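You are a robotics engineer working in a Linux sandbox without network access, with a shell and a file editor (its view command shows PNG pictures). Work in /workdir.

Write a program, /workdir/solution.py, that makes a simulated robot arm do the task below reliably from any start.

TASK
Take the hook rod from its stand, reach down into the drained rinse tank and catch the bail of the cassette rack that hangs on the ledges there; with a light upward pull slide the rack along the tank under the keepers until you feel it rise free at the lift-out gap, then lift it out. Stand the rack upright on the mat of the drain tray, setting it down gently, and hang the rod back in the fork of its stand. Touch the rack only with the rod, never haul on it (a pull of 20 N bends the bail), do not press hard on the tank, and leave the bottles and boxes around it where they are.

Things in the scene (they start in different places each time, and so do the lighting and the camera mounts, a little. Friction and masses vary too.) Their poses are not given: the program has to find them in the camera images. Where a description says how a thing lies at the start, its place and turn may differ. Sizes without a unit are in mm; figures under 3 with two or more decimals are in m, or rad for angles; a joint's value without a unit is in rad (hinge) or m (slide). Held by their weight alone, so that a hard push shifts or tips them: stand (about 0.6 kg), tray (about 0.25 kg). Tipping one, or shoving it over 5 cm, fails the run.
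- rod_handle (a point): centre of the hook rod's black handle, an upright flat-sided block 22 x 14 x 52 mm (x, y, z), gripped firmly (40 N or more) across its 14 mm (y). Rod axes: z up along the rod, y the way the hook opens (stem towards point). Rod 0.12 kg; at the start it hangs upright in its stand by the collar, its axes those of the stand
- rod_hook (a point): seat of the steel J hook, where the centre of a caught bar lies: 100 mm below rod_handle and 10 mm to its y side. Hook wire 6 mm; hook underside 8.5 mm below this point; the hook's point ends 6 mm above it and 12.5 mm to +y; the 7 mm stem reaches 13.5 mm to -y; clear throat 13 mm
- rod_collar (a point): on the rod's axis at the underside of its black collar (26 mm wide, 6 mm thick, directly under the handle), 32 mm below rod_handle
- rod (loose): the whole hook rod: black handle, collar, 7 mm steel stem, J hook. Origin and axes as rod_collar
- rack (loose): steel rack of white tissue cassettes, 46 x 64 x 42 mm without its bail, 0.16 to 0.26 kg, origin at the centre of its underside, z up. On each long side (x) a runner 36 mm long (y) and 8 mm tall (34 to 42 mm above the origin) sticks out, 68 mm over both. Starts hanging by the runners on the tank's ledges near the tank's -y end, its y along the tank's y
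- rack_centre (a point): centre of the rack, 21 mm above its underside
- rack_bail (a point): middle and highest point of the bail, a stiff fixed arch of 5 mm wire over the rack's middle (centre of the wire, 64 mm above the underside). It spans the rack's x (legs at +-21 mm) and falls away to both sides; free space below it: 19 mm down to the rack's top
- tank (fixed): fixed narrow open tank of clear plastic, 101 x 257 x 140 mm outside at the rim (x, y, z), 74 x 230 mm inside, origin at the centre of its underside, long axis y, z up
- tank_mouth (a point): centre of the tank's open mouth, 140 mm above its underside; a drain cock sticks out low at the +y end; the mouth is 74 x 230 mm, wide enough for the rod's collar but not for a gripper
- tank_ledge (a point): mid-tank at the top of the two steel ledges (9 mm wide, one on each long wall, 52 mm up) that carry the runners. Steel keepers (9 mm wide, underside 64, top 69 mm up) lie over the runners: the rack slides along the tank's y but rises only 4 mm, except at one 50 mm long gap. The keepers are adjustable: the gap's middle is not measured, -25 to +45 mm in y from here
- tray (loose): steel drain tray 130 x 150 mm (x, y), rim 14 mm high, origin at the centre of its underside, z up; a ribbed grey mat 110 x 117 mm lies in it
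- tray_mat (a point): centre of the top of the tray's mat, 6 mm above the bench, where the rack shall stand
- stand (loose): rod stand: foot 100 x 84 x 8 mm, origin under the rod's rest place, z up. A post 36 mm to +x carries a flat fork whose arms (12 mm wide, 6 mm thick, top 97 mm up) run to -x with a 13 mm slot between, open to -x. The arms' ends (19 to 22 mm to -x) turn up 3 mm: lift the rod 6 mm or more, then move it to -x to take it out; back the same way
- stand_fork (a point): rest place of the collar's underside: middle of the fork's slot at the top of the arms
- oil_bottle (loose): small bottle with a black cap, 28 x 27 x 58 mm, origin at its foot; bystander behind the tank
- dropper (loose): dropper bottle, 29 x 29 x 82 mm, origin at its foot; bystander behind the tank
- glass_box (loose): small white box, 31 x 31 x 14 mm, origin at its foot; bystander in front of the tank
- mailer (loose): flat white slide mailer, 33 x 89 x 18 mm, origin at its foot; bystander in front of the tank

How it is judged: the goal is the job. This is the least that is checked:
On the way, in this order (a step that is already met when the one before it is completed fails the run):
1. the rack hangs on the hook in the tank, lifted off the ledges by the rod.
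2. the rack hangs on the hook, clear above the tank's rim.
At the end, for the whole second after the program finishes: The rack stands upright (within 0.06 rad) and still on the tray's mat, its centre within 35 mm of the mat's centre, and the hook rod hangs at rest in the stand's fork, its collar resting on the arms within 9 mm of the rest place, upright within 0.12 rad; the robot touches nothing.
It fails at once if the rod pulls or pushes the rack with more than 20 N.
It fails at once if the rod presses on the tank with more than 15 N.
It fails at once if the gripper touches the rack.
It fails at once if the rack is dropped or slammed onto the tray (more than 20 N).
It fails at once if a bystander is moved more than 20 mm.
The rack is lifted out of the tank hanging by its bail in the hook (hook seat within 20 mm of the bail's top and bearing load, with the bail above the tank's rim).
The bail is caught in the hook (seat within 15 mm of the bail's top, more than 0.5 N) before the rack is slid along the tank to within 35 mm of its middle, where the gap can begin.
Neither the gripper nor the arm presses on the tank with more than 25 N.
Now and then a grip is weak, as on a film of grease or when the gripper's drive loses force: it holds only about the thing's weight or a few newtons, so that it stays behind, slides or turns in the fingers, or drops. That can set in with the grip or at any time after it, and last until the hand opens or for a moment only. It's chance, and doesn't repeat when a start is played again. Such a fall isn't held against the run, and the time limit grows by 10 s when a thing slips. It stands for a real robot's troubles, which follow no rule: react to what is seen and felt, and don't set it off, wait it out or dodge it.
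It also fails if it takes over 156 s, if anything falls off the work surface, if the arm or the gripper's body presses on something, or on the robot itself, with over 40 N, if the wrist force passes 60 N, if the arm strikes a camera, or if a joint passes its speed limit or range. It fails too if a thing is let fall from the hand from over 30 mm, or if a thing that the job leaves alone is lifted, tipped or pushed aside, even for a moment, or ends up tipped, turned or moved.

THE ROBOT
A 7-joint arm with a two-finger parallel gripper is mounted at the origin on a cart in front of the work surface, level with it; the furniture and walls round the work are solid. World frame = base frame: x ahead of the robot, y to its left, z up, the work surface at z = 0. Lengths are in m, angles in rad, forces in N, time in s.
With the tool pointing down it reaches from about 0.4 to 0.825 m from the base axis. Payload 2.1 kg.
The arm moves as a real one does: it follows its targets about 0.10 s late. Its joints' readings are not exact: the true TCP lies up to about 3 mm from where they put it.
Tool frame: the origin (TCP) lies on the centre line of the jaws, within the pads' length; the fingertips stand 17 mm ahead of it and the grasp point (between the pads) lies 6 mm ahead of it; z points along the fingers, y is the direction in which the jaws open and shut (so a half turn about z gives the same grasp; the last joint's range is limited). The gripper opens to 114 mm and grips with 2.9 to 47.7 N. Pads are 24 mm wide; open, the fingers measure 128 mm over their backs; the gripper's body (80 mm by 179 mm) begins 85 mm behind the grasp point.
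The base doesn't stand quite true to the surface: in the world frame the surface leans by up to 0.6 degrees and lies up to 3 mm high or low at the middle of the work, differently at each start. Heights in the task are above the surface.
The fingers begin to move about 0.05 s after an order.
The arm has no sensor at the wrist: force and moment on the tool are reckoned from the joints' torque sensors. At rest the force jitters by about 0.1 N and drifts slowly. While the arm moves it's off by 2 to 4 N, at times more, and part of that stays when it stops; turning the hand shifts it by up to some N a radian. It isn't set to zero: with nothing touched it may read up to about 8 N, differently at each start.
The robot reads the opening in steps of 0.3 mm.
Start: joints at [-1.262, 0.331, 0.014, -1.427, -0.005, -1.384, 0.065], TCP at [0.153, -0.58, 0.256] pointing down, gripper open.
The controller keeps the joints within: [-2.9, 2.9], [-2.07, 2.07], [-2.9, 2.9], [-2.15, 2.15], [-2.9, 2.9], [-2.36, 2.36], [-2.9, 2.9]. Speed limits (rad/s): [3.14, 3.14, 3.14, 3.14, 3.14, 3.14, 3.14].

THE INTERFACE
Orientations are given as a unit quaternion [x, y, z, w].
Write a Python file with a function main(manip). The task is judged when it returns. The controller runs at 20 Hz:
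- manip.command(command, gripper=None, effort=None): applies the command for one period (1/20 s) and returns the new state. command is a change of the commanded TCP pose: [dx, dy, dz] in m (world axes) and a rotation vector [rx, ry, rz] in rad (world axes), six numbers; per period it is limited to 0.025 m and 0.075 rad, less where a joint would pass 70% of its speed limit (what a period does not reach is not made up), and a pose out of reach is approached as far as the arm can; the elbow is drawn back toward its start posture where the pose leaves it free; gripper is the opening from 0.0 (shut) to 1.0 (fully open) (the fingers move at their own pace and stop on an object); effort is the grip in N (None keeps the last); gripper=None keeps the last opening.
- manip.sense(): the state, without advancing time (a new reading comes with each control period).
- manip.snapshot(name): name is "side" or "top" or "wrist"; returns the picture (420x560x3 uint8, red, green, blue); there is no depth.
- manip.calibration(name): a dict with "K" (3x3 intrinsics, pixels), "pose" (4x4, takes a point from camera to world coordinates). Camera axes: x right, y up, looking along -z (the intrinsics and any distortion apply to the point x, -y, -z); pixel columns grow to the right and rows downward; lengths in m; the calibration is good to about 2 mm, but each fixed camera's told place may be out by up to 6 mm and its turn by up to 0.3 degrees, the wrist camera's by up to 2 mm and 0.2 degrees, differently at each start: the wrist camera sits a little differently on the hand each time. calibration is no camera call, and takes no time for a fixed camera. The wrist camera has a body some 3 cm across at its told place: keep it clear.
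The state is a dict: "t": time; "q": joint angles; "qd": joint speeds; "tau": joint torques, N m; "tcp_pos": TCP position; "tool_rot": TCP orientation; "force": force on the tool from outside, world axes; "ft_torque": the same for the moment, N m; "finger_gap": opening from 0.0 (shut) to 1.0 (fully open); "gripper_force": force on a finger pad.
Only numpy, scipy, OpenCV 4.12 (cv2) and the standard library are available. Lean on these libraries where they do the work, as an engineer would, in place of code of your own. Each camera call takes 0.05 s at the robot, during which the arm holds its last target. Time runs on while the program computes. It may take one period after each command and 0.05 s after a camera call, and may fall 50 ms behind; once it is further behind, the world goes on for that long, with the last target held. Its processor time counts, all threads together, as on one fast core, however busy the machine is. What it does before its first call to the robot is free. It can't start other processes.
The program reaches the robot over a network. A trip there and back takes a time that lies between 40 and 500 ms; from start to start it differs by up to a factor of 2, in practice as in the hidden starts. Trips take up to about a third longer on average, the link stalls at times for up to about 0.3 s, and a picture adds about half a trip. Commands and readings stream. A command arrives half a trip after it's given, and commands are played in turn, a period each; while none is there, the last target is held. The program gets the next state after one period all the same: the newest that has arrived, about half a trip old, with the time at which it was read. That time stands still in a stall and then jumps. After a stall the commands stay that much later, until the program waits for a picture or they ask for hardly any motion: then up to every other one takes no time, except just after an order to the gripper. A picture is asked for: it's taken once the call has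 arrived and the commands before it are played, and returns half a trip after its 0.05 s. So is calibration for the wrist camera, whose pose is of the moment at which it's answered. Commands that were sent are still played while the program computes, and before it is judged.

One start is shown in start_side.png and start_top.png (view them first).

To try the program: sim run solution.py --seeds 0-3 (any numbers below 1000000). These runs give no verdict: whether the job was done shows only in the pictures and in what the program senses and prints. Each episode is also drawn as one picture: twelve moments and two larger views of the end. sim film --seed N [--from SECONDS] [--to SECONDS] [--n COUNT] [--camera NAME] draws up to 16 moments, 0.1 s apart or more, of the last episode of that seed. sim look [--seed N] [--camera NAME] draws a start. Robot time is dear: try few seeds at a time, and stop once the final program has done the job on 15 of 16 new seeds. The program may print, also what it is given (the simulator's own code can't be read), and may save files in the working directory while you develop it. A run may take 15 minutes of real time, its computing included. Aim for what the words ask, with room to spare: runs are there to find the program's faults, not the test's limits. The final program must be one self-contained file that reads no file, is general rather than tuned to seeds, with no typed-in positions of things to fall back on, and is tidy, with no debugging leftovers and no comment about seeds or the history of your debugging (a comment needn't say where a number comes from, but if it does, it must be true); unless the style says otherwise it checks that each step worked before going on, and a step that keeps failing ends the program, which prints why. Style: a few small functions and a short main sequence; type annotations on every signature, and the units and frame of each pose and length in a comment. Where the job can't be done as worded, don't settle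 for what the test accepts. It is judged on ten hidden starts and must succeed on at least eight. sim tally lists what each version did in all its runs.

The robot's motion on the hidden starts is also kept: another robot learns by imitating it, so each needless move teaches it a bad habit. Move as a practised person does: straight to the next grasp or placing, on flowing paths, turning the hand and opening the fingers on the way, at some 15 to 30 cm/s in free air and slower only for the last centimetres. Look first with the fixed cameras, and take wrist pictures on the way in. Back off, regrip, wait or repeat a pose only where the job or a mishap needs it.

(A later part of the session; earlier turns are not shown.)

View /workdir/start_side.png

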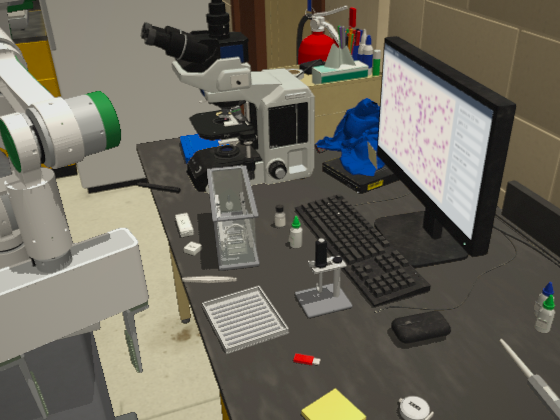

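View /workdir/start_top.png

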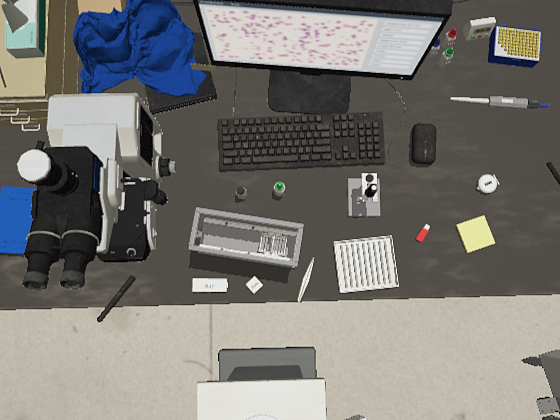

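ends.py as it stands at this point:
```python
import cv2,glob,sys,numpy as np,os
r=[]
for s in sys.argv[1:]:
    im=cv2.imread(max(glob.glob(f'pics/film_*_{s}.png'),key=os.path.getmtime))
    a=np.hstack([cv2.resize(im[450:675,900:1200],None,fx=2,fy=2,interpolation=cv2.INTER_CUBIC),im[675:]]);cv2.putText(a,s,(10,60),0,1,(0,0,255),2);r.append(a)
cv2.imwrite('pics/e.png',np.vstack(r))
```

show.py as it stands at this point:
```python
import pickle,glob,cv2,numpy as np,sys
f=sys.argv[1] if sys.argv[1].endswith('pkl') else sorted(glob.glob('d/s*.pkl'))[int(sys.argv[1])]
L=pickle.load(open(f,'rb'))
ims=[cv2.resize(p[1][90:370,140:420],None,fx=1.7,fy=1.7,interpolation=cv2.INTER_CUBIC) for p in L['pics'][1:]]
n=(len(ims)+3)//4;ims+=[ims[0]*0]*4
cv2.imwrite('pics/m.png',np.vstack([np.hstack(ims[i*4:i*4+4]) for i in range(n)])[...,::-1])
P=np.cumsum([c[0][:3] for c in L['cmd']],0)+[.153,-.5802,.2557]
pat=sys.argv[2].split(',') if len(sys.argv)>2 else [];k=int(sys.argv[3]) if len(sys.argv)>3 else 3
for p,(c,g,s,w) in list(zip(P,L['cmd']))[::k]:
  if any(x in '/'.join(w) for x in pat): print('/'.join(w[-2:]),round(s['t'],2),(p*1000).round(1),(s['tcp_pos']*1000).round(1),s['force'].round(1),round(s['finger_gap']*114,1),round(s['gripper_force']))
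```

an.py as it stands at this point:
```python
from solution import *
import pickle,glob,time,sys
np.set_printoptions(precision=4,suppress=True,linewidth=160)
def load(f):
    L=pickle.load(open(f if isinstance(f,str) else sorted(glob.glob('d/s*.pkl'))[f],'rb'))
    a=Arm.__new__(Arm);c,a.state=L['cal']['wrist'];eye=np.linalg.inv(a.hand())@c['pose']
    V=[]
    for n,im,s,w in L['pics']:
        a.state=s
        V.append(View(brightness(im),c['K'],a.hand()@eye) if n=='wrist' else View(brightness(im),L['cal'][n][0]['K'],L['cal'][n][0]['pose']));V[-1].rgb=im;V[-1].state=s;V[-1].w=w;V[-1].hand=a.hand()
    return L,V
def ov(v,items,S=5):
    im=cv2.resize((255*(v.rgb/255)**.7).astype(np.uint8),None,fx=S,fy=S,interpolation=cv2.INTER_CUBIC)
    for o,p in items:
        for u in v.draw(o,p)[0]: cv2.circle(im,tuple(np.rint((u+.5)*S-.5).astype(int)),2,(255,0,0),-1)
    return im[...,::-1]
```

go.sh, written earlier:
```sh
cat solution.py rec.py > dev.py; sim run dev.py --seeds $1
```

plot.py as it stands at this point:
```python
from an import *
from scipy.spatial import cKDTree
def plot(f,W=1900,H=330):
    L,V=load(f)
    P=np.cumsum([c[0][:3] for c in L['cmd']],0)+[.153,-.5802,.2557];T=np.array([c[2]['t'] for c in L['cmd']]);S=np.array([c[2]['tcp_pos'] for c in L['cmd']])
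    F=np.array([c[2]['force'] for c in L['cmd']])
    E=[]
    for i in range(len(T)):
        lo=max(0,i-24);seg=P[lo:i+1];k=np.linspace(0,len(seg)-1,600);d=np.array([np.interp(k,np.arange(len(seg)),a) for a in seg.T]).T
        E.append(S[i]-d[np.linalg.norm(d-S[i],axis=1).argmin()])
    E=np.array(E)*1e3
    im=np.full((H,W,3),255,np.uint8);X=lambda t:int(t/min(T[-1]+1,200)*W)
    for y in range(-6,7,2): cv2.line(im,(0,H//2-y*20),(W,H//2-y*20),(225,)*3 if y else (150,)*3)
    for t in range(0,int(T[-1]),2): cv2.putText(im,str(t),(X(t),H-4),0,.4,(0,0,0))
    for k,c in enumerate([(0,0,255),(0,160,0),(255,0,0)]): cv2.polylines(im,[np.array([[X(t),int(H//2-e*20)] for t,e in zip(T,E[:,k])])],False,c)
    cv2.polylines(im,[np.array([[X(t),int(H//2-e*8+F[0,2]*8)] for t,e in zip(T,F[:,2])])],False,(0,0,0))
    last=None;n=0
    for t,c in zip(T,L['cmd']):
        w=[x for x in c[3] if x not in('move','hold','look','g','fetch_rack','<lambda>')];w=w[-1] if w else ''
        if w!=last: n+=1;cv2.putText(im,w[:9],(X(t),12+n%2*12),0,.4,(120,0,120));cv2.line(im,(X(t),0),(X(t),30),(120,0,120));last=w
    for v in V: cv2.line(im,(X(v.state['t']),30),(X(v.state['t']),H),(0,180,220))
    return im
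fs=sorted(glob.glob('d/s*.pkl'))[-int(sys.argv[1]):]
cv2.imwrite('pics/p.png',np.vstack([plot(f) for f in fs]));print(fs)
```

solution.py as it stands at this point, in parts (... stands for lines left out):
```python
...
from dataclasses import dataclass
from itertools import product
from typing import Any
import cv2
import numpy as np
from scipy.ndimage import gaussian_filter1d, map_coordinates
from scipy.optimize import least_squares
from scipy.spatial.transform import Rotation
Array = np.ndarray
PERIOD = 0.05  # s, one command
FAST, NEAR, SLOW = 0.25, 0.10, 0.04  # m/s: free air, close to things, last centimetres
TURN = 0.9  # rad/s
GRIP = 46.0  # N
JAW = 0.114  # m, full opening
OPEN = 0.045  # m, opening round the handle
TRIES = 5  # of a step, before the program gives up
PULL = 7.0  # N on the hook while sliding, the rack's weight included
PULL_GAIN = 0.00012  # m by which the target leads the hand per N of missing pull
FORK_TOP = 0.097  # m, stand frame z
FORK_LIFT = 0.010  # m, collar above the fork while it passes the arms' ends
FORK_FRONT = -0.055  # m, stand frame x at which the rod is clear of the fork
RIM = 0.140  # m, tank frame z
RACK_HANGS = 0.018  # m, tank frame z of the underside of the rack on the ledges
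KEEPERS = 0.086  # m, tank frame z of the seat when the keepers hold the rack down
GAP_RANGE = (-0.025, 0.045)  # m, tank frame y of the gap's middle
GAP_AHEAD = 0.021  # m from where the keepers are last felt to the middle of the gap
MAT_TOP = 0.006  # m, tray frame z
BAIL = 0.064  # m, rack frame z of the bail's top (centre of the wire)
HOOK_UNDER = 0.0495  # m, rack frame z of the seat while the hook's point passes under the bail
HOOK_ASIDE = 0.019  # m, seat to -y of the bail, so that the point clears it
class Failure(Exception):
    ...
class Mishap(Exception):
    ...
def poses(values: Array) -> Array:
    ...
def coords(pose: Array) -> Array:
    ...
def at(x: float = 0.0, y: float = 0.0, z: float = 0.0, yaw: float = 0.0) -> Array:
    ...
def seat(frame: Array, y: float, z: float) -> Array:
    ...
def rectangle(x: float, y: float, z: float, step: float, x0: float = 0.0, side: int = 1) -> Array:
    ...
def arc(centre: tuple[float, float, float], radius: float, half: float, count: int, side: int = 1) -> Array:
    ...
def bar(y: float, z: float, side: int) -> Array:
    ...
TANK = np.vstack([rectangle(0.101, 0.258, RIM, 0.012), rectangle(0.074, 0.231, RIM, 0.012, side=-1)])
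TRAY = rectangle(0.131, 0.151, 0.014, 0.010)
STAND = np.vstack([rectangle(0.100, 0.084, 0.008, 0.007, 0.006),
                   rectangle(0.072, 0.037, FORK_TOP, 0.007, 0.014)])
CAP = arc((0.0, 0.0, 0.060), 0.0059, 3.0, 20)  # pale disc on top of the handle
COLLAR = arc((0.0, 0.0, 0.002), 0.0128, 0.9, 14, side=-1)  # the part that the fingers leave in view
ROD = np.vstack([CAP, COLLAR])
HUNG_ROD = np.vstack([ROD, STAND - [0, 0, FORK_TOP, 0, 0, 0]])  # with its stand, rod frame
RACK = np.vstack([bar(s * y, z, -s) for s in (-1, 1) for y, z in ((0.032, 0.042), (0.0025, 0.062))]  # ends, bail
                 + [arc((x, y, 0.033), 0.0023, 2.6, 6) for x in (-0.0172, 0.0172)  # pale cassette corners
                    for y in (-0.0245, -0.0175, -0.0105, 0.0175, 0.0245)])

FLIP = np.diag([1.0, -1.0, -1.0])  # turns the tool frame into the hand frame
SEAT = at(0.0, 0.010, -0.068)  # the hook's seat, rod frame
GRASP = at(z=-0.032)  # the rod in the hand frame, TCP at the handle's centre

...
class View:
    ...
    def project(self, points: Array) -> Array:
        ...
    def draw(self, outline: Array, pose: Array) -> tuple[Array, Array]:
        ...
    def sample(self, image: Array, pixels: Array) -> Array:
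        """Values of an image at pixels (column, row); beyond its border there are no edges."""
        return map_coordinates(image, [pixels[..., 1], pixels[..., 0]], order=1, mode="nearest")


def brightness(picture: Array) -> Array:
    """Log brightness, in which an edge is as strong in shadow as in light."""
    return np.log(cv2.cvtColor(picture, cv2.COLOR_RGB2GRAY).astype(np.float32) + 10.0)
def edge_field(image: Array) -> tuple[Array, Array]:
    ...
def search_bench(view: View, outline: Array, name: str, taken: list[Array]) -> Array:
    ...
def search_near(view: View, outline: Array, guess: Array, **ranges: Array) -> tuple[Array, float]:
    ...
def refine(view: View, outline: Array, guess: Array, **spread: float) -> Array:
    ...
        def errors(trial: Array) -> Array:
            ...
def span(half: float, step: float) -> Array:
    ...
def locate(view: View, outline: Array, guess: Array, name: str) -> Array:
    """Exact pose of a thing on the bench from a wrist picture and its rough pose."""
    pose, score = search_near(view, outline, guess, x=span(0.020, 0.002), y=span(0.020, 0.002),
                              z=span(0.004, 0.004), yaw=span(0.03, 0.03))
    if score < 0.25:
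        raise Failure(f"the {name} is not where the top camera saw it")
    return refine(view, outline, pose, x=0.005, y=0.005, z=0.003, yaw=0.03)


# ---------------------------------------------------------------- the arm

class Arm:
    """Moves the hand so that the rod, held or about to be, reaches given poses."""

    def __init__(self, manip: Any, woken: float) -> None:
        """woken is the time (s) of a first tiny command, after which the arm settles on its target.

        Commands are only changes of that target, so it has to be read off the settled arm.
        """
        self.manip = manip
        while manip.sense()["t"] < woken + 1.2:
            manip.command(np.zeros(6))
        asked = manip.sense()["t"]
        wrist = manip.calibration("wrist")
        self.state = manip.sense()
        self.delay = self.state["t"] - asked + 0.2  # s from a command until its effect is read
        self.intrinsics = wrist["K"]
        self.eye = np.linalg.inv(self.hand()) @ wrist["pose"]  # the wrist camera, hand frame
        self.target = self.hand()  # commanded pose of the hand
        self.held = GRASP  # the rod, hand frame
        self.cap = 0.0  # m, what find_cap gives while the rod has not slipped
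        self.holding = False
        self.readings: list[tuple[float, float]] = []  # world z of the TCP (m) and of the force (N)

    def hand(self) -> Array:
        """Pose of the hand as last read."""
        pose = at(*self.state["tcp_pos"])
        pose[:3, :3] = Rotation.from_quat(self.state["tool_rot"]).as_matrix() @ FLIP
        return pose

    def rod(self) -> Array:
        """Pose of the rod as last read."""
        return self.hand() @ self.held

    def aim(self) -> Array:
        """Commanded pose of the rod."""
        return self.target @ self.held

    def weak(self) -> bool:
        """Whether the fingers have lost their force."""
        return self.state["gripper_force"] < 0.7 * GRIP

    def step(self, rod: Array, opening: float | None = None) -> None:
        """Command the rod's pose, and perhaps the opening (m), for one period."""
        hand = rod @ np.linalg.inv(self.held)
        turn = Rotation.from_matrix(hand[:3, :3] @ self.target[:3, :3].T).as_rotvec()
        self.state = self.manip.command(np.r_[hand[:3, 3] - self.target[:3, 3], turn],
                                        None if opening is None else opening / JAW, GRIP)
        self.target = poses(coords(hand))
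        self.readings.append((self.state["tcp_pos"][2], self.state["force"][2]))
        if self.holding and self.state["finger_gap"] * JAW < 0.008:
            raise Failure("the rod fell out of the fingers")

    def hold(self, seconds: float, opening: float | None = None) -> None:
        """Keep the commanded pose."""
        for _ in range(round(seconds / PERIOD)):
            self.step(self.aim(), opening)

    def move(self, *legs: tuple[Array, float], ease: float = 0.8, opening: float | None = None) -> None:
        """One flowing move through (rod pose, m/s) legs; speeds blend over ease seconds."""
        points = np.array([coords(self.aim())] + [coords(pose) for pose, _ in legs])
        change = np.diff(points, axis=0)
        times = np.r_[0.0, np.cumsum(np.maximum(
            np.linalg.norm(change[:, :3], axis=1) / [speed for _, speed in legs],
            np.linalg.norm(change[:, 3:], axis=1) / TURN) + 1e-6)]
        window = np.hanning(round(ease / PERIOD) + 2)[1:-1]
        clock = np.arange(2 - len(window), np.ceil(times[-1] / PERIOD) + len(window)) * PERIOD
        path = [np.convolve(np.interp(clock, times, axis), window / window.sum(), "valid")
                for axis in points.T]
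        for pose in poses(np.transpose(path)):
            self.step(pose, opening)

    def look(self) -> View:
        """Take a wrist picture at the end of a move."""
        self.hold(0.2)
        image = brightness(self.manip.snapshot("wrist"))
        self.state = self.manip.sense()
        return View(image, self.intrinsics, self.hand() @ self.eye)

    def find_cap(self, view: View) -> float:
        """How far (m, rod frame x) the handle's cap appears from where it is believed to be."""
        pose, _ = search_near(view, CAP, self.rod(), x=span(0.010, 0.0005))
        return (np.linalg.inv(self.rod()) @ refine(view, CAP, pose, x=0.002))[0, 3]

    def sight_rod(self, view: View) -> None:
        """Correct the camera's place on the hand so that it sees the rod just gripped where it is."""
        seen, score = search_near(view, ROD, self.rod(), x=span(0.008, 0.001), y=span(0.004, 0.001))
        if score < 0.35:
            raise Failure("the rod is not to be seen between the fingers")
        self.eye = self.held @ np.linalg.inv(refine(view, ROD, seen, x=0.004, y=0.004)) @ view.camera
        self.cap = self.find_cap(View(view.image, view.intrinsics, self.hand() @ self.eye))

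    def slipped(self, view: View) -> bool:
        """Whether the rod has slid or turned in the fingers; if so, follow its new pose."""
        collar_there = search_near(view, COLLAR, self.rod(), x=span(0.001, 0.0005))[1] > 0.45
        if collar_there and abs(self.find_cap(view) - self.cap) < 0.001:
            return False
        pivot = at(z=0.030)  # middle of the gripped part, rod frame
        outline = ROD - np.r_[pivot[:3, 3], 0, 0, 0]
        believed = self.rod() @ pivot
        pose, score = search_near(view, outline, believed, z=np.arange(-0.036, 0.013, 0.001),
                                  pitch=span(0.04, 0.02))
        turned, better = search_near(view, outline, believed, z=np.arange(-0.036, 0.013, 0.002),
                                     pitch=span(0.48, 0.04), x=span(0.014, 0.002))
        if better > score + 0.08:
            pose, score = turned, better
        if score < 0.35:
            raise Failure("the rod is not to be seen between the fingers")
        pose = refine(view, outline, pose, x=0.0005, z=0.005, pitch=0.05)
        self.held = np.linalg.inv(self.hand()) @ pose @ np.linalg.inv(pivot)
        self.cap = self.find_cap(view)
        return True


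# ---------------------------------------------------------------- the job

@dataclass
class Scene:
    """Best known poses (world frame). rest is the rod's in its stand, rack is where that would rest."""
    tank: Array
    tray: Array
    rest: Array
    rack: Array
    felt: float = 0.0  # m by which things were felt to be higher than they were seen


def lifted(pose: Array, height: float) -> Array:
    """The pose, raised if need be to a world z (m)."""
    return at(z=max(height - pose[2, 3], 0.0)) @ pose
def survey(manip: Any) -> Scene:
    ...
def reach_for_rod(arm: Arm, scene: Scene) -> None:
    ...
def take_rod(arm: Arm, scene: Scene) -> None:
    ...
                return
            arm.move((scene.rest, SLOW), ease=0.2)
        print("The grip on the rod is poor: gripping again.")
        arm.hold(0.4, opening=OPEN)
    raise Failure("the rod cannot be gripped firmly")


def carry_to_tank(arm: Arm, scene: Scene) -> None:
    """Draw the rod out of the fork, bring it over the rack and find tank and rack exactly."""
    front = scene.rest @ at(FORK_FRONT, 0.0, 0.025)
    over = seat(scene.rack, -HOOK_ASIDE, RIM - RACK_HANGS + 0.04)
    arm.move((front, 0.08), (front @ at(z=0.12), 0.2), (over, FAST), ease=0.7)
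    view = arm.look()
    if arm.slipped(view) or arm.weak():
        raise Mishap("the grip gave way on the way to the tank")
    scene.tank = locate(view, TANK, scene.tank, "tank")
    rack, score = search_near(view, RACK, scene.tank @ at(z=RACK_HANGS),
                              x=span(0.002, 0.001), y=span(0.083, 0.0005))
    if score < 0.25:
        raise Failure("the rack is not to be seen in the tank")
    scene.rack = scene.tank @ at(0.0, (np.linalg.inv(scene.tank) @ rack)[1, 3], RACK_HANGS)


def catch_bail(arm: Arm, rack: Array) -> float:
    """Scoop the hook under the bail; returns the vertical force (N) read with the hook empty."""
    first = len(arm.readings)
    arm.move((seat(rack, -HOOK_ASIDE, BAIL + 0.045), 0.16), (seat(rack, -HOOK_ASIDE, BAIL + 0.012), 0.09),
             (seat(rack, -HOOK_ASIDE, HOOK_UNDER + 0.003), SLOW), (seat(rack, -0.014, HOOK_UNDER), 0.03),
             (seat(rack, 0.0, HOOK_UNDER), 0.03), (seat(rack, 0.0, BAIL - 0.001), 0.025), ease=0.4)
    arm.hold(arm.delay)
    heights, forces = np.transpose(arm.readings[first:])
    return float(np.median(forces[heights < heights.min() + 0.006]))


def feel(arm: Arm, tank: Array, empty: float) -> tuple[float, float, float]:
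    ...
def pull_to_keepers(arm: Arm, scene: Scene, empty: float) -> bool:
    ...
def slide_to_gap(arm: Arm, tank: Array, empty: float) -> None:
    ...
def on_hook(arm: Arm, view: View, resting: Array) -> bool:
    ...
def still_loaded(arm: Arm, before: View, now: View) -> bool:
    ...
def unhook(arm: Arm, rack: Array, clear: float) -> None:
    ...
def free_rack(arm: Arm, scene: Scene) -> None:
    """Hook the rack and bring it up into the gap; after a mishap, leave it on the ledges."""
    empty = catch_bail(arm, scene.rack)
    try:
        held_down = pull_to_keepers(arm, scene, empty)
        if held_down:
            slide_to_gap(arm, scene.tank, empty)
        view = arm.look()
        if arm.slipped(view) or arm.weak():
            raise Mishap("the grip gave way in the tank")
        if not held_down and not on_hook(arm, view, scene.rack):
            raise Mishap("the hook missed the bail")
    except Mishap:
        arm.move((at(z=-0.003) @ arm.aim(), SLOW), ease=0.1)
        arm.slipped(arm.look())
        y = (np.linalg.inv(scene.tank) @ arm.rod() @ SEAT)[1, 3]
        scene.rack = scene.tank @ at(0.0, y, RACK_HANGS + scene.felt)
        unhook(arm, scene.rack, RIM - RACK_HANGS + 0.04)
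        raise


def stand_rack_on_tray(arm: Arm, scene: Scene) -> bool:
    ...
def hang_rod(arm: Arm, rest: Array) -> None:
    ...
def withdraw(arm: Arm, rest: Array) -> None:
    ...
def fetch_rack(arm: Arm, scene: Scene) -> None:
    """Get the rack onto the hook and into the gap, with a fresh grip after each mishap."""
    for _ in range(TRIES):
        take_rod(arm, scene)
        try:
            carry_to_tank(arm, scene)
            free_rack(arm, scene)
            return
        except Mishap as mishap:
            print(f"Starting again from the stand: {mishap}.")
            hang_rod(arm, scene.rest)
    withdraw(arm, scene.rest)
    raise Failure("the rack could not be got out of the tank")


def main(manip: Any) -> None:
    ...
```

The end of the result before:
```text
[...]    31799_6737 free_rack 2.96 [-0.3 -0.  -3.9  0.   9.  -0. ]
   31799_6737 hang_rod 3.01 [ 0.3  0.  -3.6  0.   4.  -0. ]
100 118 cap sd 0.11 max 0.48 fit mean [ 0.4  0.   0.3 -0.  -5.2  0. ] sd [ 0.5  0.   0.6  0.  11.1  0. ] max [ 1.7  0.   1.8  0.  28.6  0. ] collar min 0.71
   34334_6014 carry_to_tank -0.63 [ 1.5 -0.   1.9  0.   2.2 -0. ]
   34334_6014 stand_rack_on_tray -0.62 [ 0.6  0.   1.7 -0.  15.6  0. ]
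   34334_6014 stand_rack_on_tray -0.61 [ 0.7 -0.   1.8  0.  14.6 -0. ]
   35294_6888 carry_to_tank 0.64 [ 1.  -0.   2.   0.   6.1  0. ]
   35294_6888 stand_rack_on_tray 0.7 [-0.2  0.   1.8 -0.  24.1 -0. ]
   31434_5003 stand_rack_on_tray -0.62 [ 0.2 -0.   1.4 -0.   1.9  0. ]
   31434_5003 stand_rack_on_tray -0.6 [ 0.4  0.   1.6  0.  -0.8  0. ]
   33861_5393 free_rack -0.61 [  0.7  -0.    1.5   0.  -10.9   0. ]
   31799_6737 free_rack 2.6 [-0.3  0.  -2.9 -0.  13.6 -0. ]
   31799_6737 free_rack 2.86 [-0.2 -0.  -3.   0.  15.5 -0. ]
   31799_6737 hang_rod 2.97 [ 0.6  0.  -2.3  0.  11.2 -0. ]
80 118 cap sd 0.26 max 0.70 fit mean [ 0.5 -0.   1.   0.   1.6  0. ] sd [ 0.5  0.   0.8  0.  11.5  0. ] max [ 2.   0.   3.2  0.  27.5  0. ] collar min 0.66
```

```bash
cd /workdir && python3 - <<'E'
s=open('solution.py').read()
def rep(a,b):
    global s
    assert s.count(a)==1,a
    s=s.replace(a,b)
rep('''order=1, mode="nearest")
''','''order=1, mode="nearest")

    def dimmed(self) -> "View":
        """The view without its highlights: black parts keep their edges, shadows on pale ones do not."""
        return View(np.minimum(self.image, np.float32(np.log(120.0))), self.intrinsics, self.camera)
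''')
rep('''where it is."""
        seen, score''','''where it is."""
        view = view.dimmed()
        seen, score''')
rep('''follow its new pose."""
''','''follow its new pose."""
        view = view.dimmed()
''')
rep("self.cap) < 0.001:","self.cap) < 0.0013:")
rep('''RACK = np.vstack([bar(s * y, z, -s) for s in (-1, 1) for y, z in ((0.032, 0.042), (0.0025, 0.062))]  # ends, bail
''','''RACK = np.vstack([bar(s * y, z, -s) for s in (-1, 1)  # the two ends and the bail
                  for y, z in ((0.032, 0.042), (0.0025, 0.062))]
''')
rep('''    """Best known poses (world frame). rest is the rod's in its stand, rack is where that would rest."""
    tank: Array
    tray: Array
    rest: Array
    rack: Array
''','''    """Best known poses, world frame."""
    tank: Array
    tray: Array
    rest: Array  # the rod hanging in its stand
    rack: Array  # the rack at rest, on the ledges or on the mat
''')
open('solution.py','w').write(s)
E
sh go.sh 25-28
```

```text
seed 25: ran (42.22 s, 0.67 s of it while the program computed)
  peaks (forces smoothed over 0.04 s; joint_speed as a share of its limit): {'wrist_N': 12.7, 'joint_speed': 0.14}
  printed:
    Done: the rack stands on the tray and the rod hangs in its stand.
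    surv:0.25 y=-60.0 loca:0.67 [ 594.3 -313.    95.2  -41.4] sigh:0.74 slip:0.87 slip:0.89 loca:0.65 [558.  -59.5   0.1 -61.9] carr:0.54 y=-60.0 keepers True felt -2.7 empty -1.8 delay 0.66 gap at -18.6 slip:0.88 slip:0.88 loca:0.81 [ 421.6 -292.3    2.4   33.7] slip:0.90 stan:0.41 slip:0.77 with:0.86
    weak [] [] 0
    /workdir/d/s1799216640.88_33728_3542.pkl
seed 26: ran (46.21 s, 0.68 s of it while the program computed)
  peaks (forces smoothed over 0.04 s; joint_speed as a share of its limit): {'wrist_N': 8.18, 'joint_speed': 0.17}
  printed:
    Done: the rack stands on the tray and the rod hangs in its stand.
    surv:0.30 y=-60.0 loca:0.66 [ 605.5 -297.5   92.5  243.3] sigh:0.76 slip:0.88 slip:0.86 loca:0.64 [572.5 -10.2  -3.6 166. ] carr:0.52 y=-60.5 keepers True felt -2.5 empty -2.1 delay 0.75 gap at 13.1 slip:0.89 slip:0.88 loca:0.75 [ 449.2 -288.7   -1.2 -140.3] slip:0.88 stan:0.30 slip:0.86 with:0.85
    weak [] [] 0
    /workdir/d/s1799216647.95_32586_6854.pkl
seed 27: ran (60.39 s, 0.7 s of it while the program computed)
  peaks (forces smoothed over 0.04 s; joint_speed as a share of its limit): {'wrist_N': 9.19, 'joint_speed': 0.21}
  printed:
    Done: the rack stands on the tray and the rod hangs in its stand.
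    surv:0.38 y=-52.0 loca:0.68 [ 423.  -230.9   97.7  -26.4] sigh:0.76 slip:0.89 slip:0.88 loca:0.64 [569.9  48.1   0.6  92.3] carr:0.50 y=-53.0 keepers True felt 1.7 empty 0.9 delay 0.75 gap at 23.2 slip:0.90 slip:0.88 loca:0.79 [ 586.5 -289.8    0.3  -78.2] slip:0.88 stan:0.35 slip:0.88 with:0.88
    weak [] [] 0
    /workdir/d/s1799216652.46_32386_6280.pkl
seed 28: ran (48.34 s, 0.69 s of it while the program computed)
  peaks (forces smoothed over 0.04 s; joint_speed as a share of its limit): {'wrist_N': 10.74, 'joint_speed': 0.19}
  printed:
    Done: the rack stands on the tray and the rod hangs in its stand.
    surv:0.38 y=-55.0 loca:0.71 [ 429.5 -243.9   98.  -281.6] sigh:0.73 slip:0.87 slip:0.83 loca:0.53 [522.5  58.8   0.6 196.9] carr:0.64 y=-55.0 keepers True felt 0.8 empty 2.1 delay 0.72 gap at -1.1 slip:0.87 slip:0.84 loca:0.77 [ 583.2 -255.9    2.   -86.9] slip:0.85 stan:0.36 slip:0.82 with:0.89
    weak [] [] 0
    /workdir/d/s1799216644.10_30840_5517.pkl
seed 25 drawn, picture: /workdir/pics/film_40_25.png
seed 26 drawn, picture: /workdir/pics/film_40_26.png
seed 27 drawn, picture: /workdir/pics/film_40_27.png
seed 28 drawn, picture: /workdir/pics/film_40_28.png
4 run
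```

```bash
cd /workdir && python3 ends.py 25 26 27 28; python3 show.py d/s1799216652.46_32386_6280.pkl pull_to,slide_to_gap 8
```

View /workdir/pics/e.png

```text
g/pull_to_keepers 18.65 [575.8 -14.6 183.5] [575.8 -14.6 182.4] [-1.7  3.8 -1.4] 13.8 46
g/pull_to_keepers 19.02 [575.8 -14.6 184.2] [575.7 -14.6 183.3] [-2.8  4.  -1.5] 13.8 46
g/pull_to_keepers 19.44 [575.8 -14.6 184.7] [575.7 -14.6 183.5] [-2.8  3.9 -2.1] 13.8 46
g/pull_to_keepers 19.85 [575.8 -14.6 185.2] [575.5 -14.6 184.1] [-2.9  4.  -2.8] 13.8 46
g/pull_to_keepers 20.23 [575.8 -14.6 185.2] [575.5 -14.6 184.2] [-3.1  4.2 -3.6] 13.8 46
g/pull_to_keepers 20.64 [575.8 -14.6 185.6] [575.6 -14.6 184.8] [-3.1  4.2 -4.2] 13.8 46
g/pull_to_keepers 21.04 [575.8 -14.6 186. ] [575.7 -14.6 185. ] [-3.6  4.  -3.7] 13.8 46
g/pull_to_keepers 21.45 [575.8 -14.6 186.3] [575.7 -14.6 185.5] [-3.4  4.  -3.7] 13.8 46
g/pull_to_keepers 21.85 [575.8 -14.6 186.7] [575.7 -14.6 185.8] [-2.5  4.8 -4.6] 13.8 46
g/pull_to_keepers 22.25 [575.8 -14.6 187.3] [575.7 -14.6 186.4] [-3.1  4.5 -4.2] 13.8 46
g/pull_to_keepers 22.6 [575.8 -14.6 187.5] [575.7 -14.6 186.6] [-3.1  4.3 -4.5] 13.8 46
g/pull_to_keepers 23.02 [575.8 -14.6 187.9] [575.7 -14.6 187.1] [-2.9  4.6 -5. ] 13.8 46
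g/pull_to_keepers 23.45 [575.8 -14.6 188.2] [575.7 -14.6 187.4] [-2.5  5.4 -4.5] 13.8 46
g/pull_to_keepers 23.85 [575.8 -14.6 188.4] [575.7 -14.6 187.7] [-2.4  5.5 -5.4] 13.8 46
g/pull_to_keepers 24.23 [575.8 -14.6 188.8] [575.7 -14.6 188. ] [-3.   5.3 -5. ] 13.8 46
g/pull_to_keepers 24.66 [575.8 -14.6 188.9] [575.7 -14.6 188.2] [-2.8  5.5 -5. ] 13.8 46
g/pull_to_keepers 25.04 [575.8 -14.6 189.1] [575.7 -14.6 188.3] [-2.6  5.8 -5.2] 13.8 46
g/slide_to_gap 25.45 [575.7 -13.4 188.6] [575.6 -14.6 188.4] [-2.2  6.  -5.8] 13.8 46
g/slide_to_gap 25.82 [575.1  -7.5 188.5] [575.6 -14.6 188.4] [-2.1  5.6 -6.9] 13.8 46
g/slide_to_gap 26.26 [574.6  -1.7 188.6] [575.7 -12.7 188.5] [-4.   3.2 -6.5] 13.8 46
g/slide_to_gap 26.64 [574.    4.1 188.5] [575.3  -5.7 188.6] [-1.8  2.7 -8.4] 13.8 46
g/slide_to_gap 27.06 [573.5  10.  188.8] [574.5   0.7 188.7] [-1.4  3.1 -6.3] 13.8 46
g/slide_to_gap 27.45 [572.9  15.8 189.1] [574.    6.4 188.7] [-0.3  4.7 -4.9] 13.8 46
g/slide_to_gap 27.85 [572.4  21.7 188.9] [573.4  12.2 188.9] [-1.7  3.8 -6. ] 13.8 46
g/slide_to_gap 28.26 [571.9  27.5 189.2] [572.8  18.1 188.9] [-1.8  2.7 -6. ] 13.8 46
g/slide_to_gap 28.64 [571.3  33.3 189.2] [572.3  23.7 188.9] [-1.9  3.  -5.6] 13.8 46
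g/slide_to_gap 29.06 [570.8  39.2 189.2] [571.6  29.8 189. ] [-3.1  2.4 -5.9] 13.8 46
g/slide_to_gap 29.46 [570.2  45.  189.5] [571.   35.6 189. ] [-1.7  1.7 -4.3] 13.8 46
g/slide_to_gap 29.84 [569.7  50.9 189.4] [570.5  41.2 189.1] [-2.8  3.4 -5. ] 13.8 46
g/slide_to_gap 30.25 [569.2  56.7 189.2] [570.1  47.1 189.2] [-2.1  1.4 -7.6] 13.8 46
g/slide_to_gap 30.66 [568.6  62.6 190. ] [569.5  53.3 189.6] [-2.   2.5 -3.5] 13.8 46
g/slide_to_gap 31.06 [568.1  68.4 190. ] [569.   59.1 189.6] [-2.9  3.  -3.9] 13.8 46
g/slide_to_gap 31.44 [567.5  74.2 190.1] [568.   65.7 189.7] [-2.6  1.3 -3.3] 13.8 46
g/slide_to_gap 31.85 [567.   80.1 190.3] [567.4  70.4 189.7] [-3.7  2.1 -1. ] 13.8 46
g/slide_to_gap 32.26 [566.5  85.7 190.4] [566.5  76.2 189.7] [-3.   2.1 -2.7] 13.8 46
g/slide_to_gap 32.62 [566.4  86.6 191. ] [566.6  81.7 190.5] [-3.9  1.6 -3.5] 13.8 46
g/slide_to_gap 32.92 [566.4  86.6 191.2] [566.4  85.4 190.8] [-3.   2.4 -4.3] 13.8 46
g/slide_to_gap 33.45 [566.2  88.6 190.9] [566.4  86.7 190.8] [-2.8  3.6 -6. ] 13.8 46
g/slide_to_gap 33.84 [565.7  94.4 190.9] [566.3  86.7 190.8] [-3.4  3.8 -5.5] 13.8 46
g/slide_to_gap 34.23 [565.4  96.9 190.9] [565.8  89.8 190.7] [-3.   2.4 -5.4] 13.8 46
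g/slide_to_gap 34.66 [566.   91.  190.8] [565.3  94.9 190.7] [-2.8  2.  -6. ] 13.8 46
g/slide_to_gap 35.05 [566.5  85.2 190.7] [565.2  96.2 190.6] [-1.   2.5 -7.4] 13.8 46
g/slide_to_gap 35.44 [567.1  79.3 190.5] [565.6  92.  190.3] [-2.4  5.9 -7.7] 13.8 46
g/slide_to_gap 35.85 [567.6  73.5 191.1] [567.7  84.1 190.9] [-1.5  6.9 -5. ] 13.8 46
g/slide_to_gap 36.24 [568.2  67.7 191.7] [568.4  77.5 191.1] [-2.5  6.5 -2.3] 13.8 46
g/slide_to_gap 36.65 [568.7  62.2 191.8] [568.1  71.5 191.2] [-1.7  5.  -3.1] 13.8 46
g/slide_to_gap 37.04 [568.7  61.3 191.9] [568.4  65.6 191.2] [-3.4  5.1 -2.3] 13.8 46
g/slide_to_gap 37.44 [568.7  61.3 191.7] [568.7  61.8 191.2] [-2.1  5.1 -3.2] 13.8 46
g/slide_to_gap 37.84 [568.7  61.3 192. ] [568.7  61.2 191.6] [-2.4  4.5 -3.1] 13.8 46
g/slide_to_gap 38.25 [568.7  61.3 192.4] [568.8  60.8 191.8] [-1.6  3.6 -2.5] 13.8 46
g/slide_to_gap 38.66 [568.7  61.3 192.7] [568.7  61.1 192. ] [-0.9  3.6 -1.2] 13.8 46
g/slide_to_gap 39.05 [568.7  61.3 192.9] [568.5  61.2 192.1] [-0.7  3.7 -1.7] 13.8 46
g/slide_to_gap 39.46 [568.7  61.3 193.3] [568.3  61.2 192.3] [-1.5  3.5 -1.4] 13.8 46
g/slide_to_gap 39.86 [568.7  61.3 193.3] [568.2  61.2 192.4] [-1.6  3.4 -1.6] 13.8 46
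g/slide_to_gap 40.23 [568.7  61.3 194.3] [568.5  61.3 192.9] [-2.1  4.7 -1.4] 13.8 46
g/slide_to_gap 40.66 [568.7  61.3 194.5] [568.7  61.3 193.3] [-2.7  5.  -1.6] 13.8 46
```

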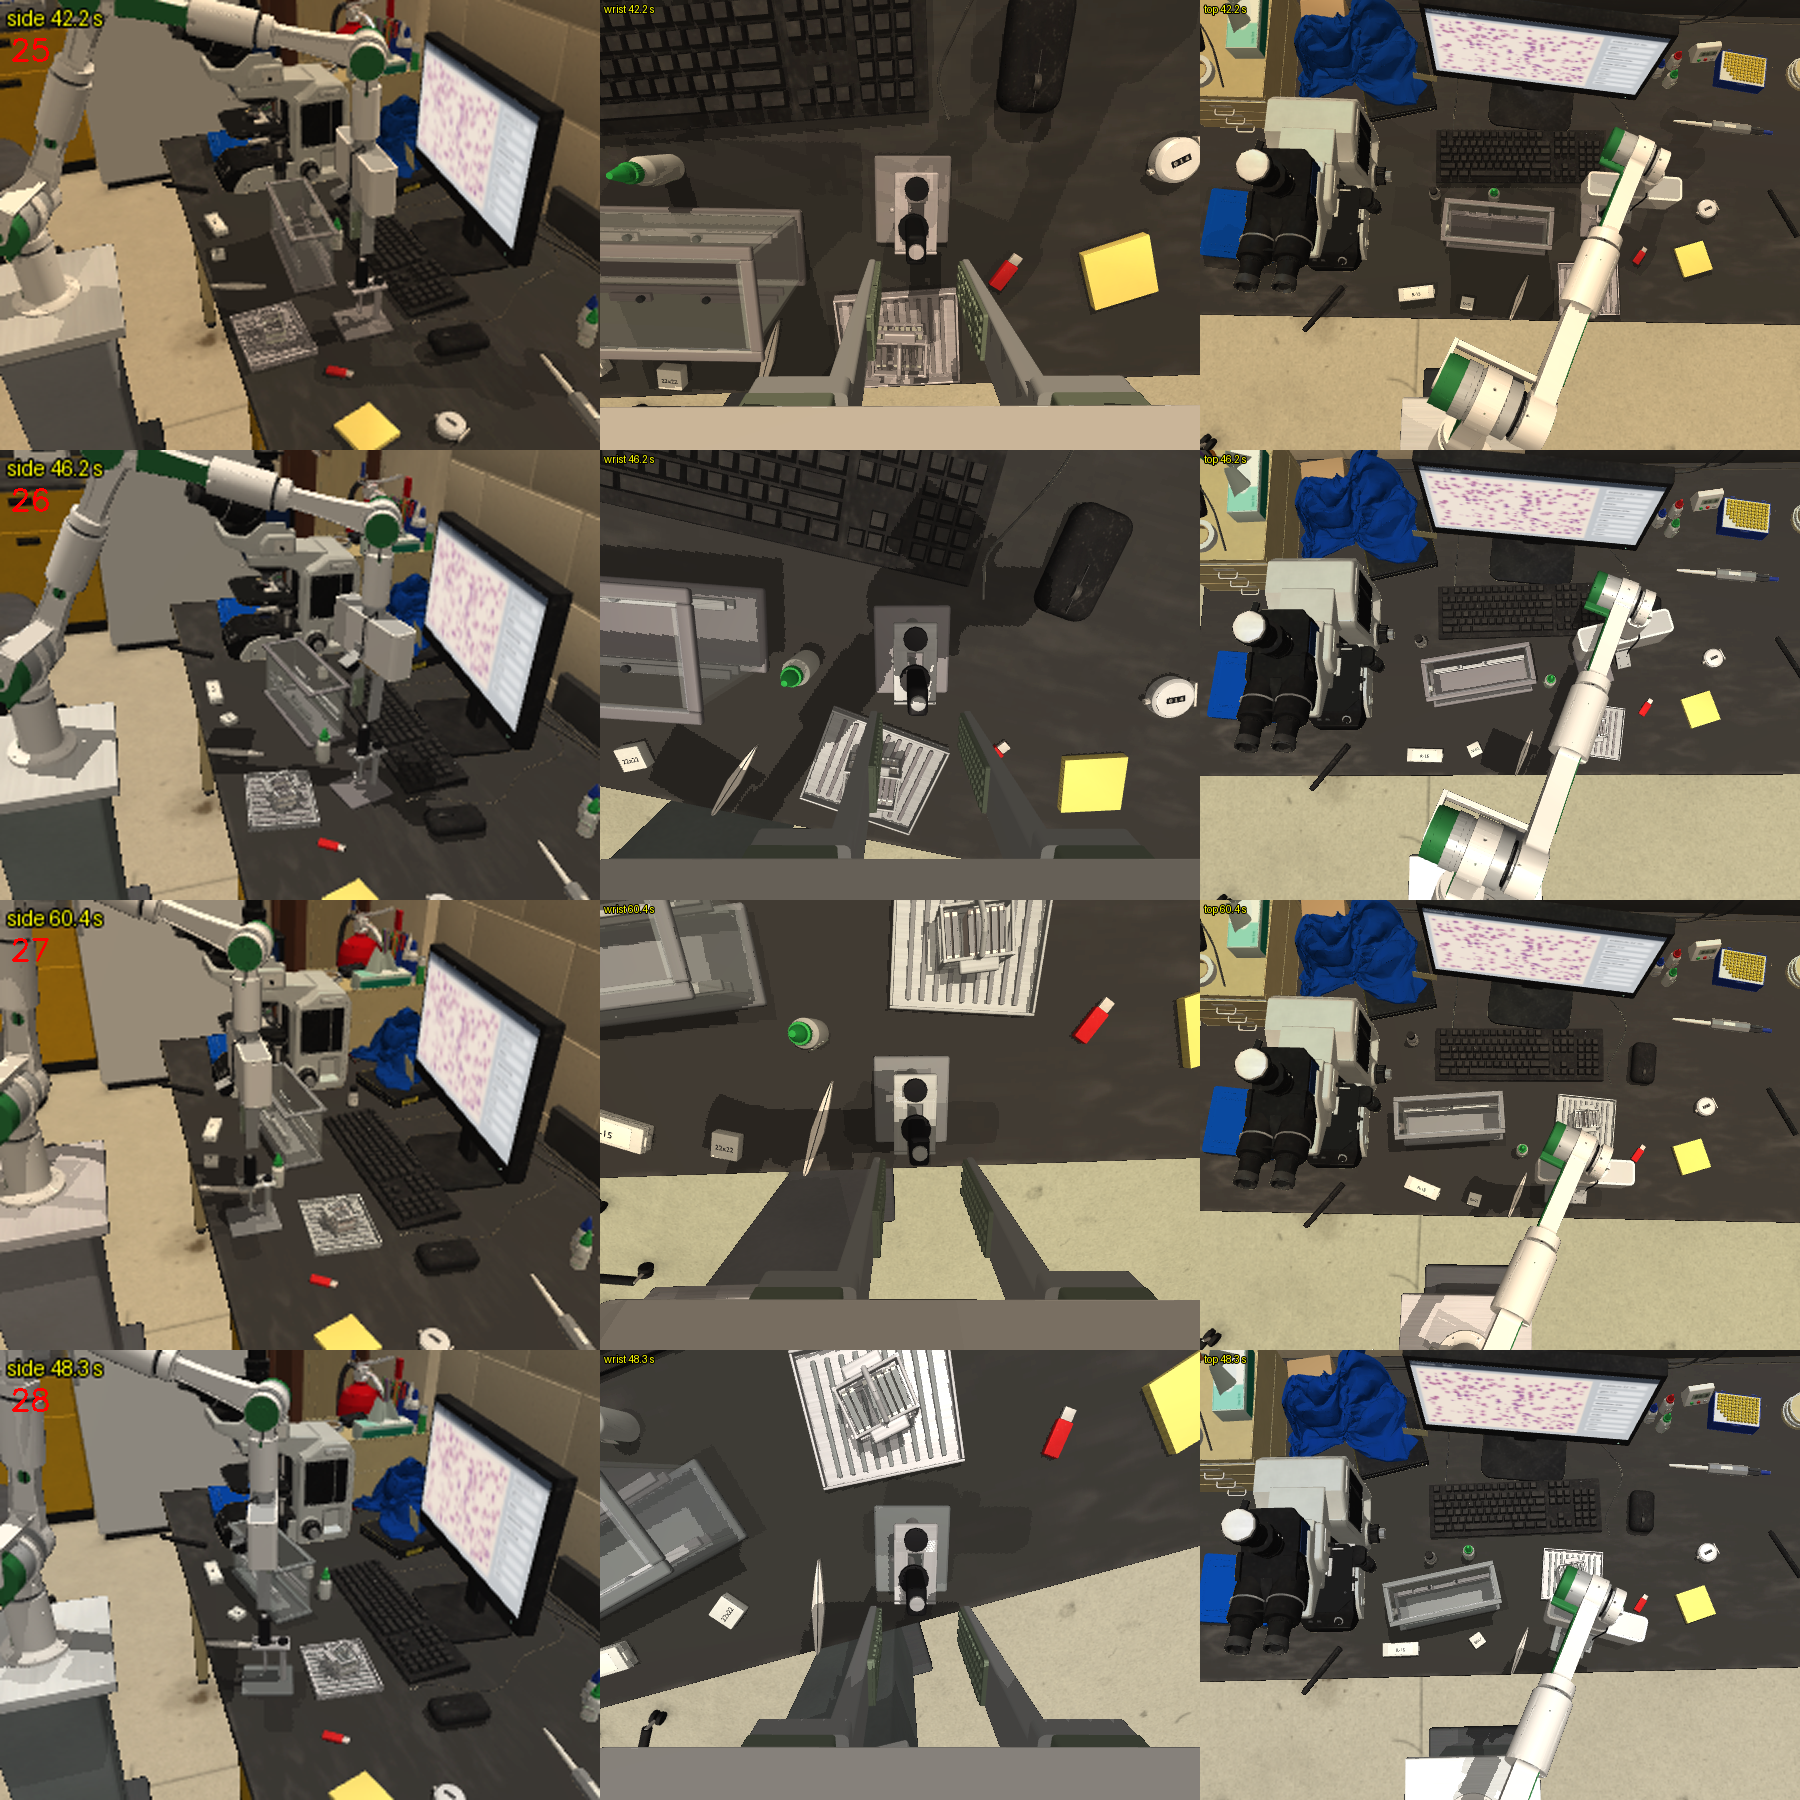

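```bash
cd /workdir && cat > t20.py <<'E'
from an import *
import matplotlib;matplotlib.use('Agg');import matplotlib.pyplot as plt
fs=sorted(glob.glob('d/s*.pkl'))[8:];fs=[f for f in fs if '31799' not in f and '34262' not in f]
fig,ax=plt.subplots(5,4,figsize=(20,16));R=[]
for f,a in zip(fs,ax.flat):
    L,V=load(f);t0=search_bench(V[0],TANK,'',[]);t=locate([v for v in V if 'carry_to_tank' in v.w][-1],TANK,t0,'')
    cb=np.array([(c[2]['tcp_pos'][2],c[2]['force'][2]) for c in L['cmd'] if 'catch_bail' in c[3]]);e=np.median(cb[cb[:,0]<cb[:,0].min()+.006,1])
    S=[c[2] for c in L['cmd'] if 'slide_to_gap' in c[3]]
    P=np.array([(np.linalg.inv(t)@np.r_[s['tcp_pos'],1])[:3] for s in S])*1e3+[0,10,-100];F=e-np.array([s['force'][2] for s in S]);F[1:]=(F[1:]+F[:-1])/2
    a.plot(P[:,1],F,'.-');a.plot(P[:,1],(P[:,2]-P[0,2])*3,'.-');a.axhline(6.3,c='k',lw=.5);a.axhline(4.55,c='k',lw=.5);a.set_title(f[-14:-4]);a.set_ylim(-1,12);a.grid()
plt.tight_layout();plt.savefig('pics/p.png',dpi=90)
E
python3 t20.py
```

View /workdir/pics/p.png

```text
Traceback (most recent call last):
  File "/workdir/t20.py", line 2, in <module>
    import matplotlib;matplotlib.use('Agg');import matplotlib.pyplot as plt
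    ^^^^^^^^^^^^^^^^^
ModuleNotFoundError: No module named 'matplotlib'
```

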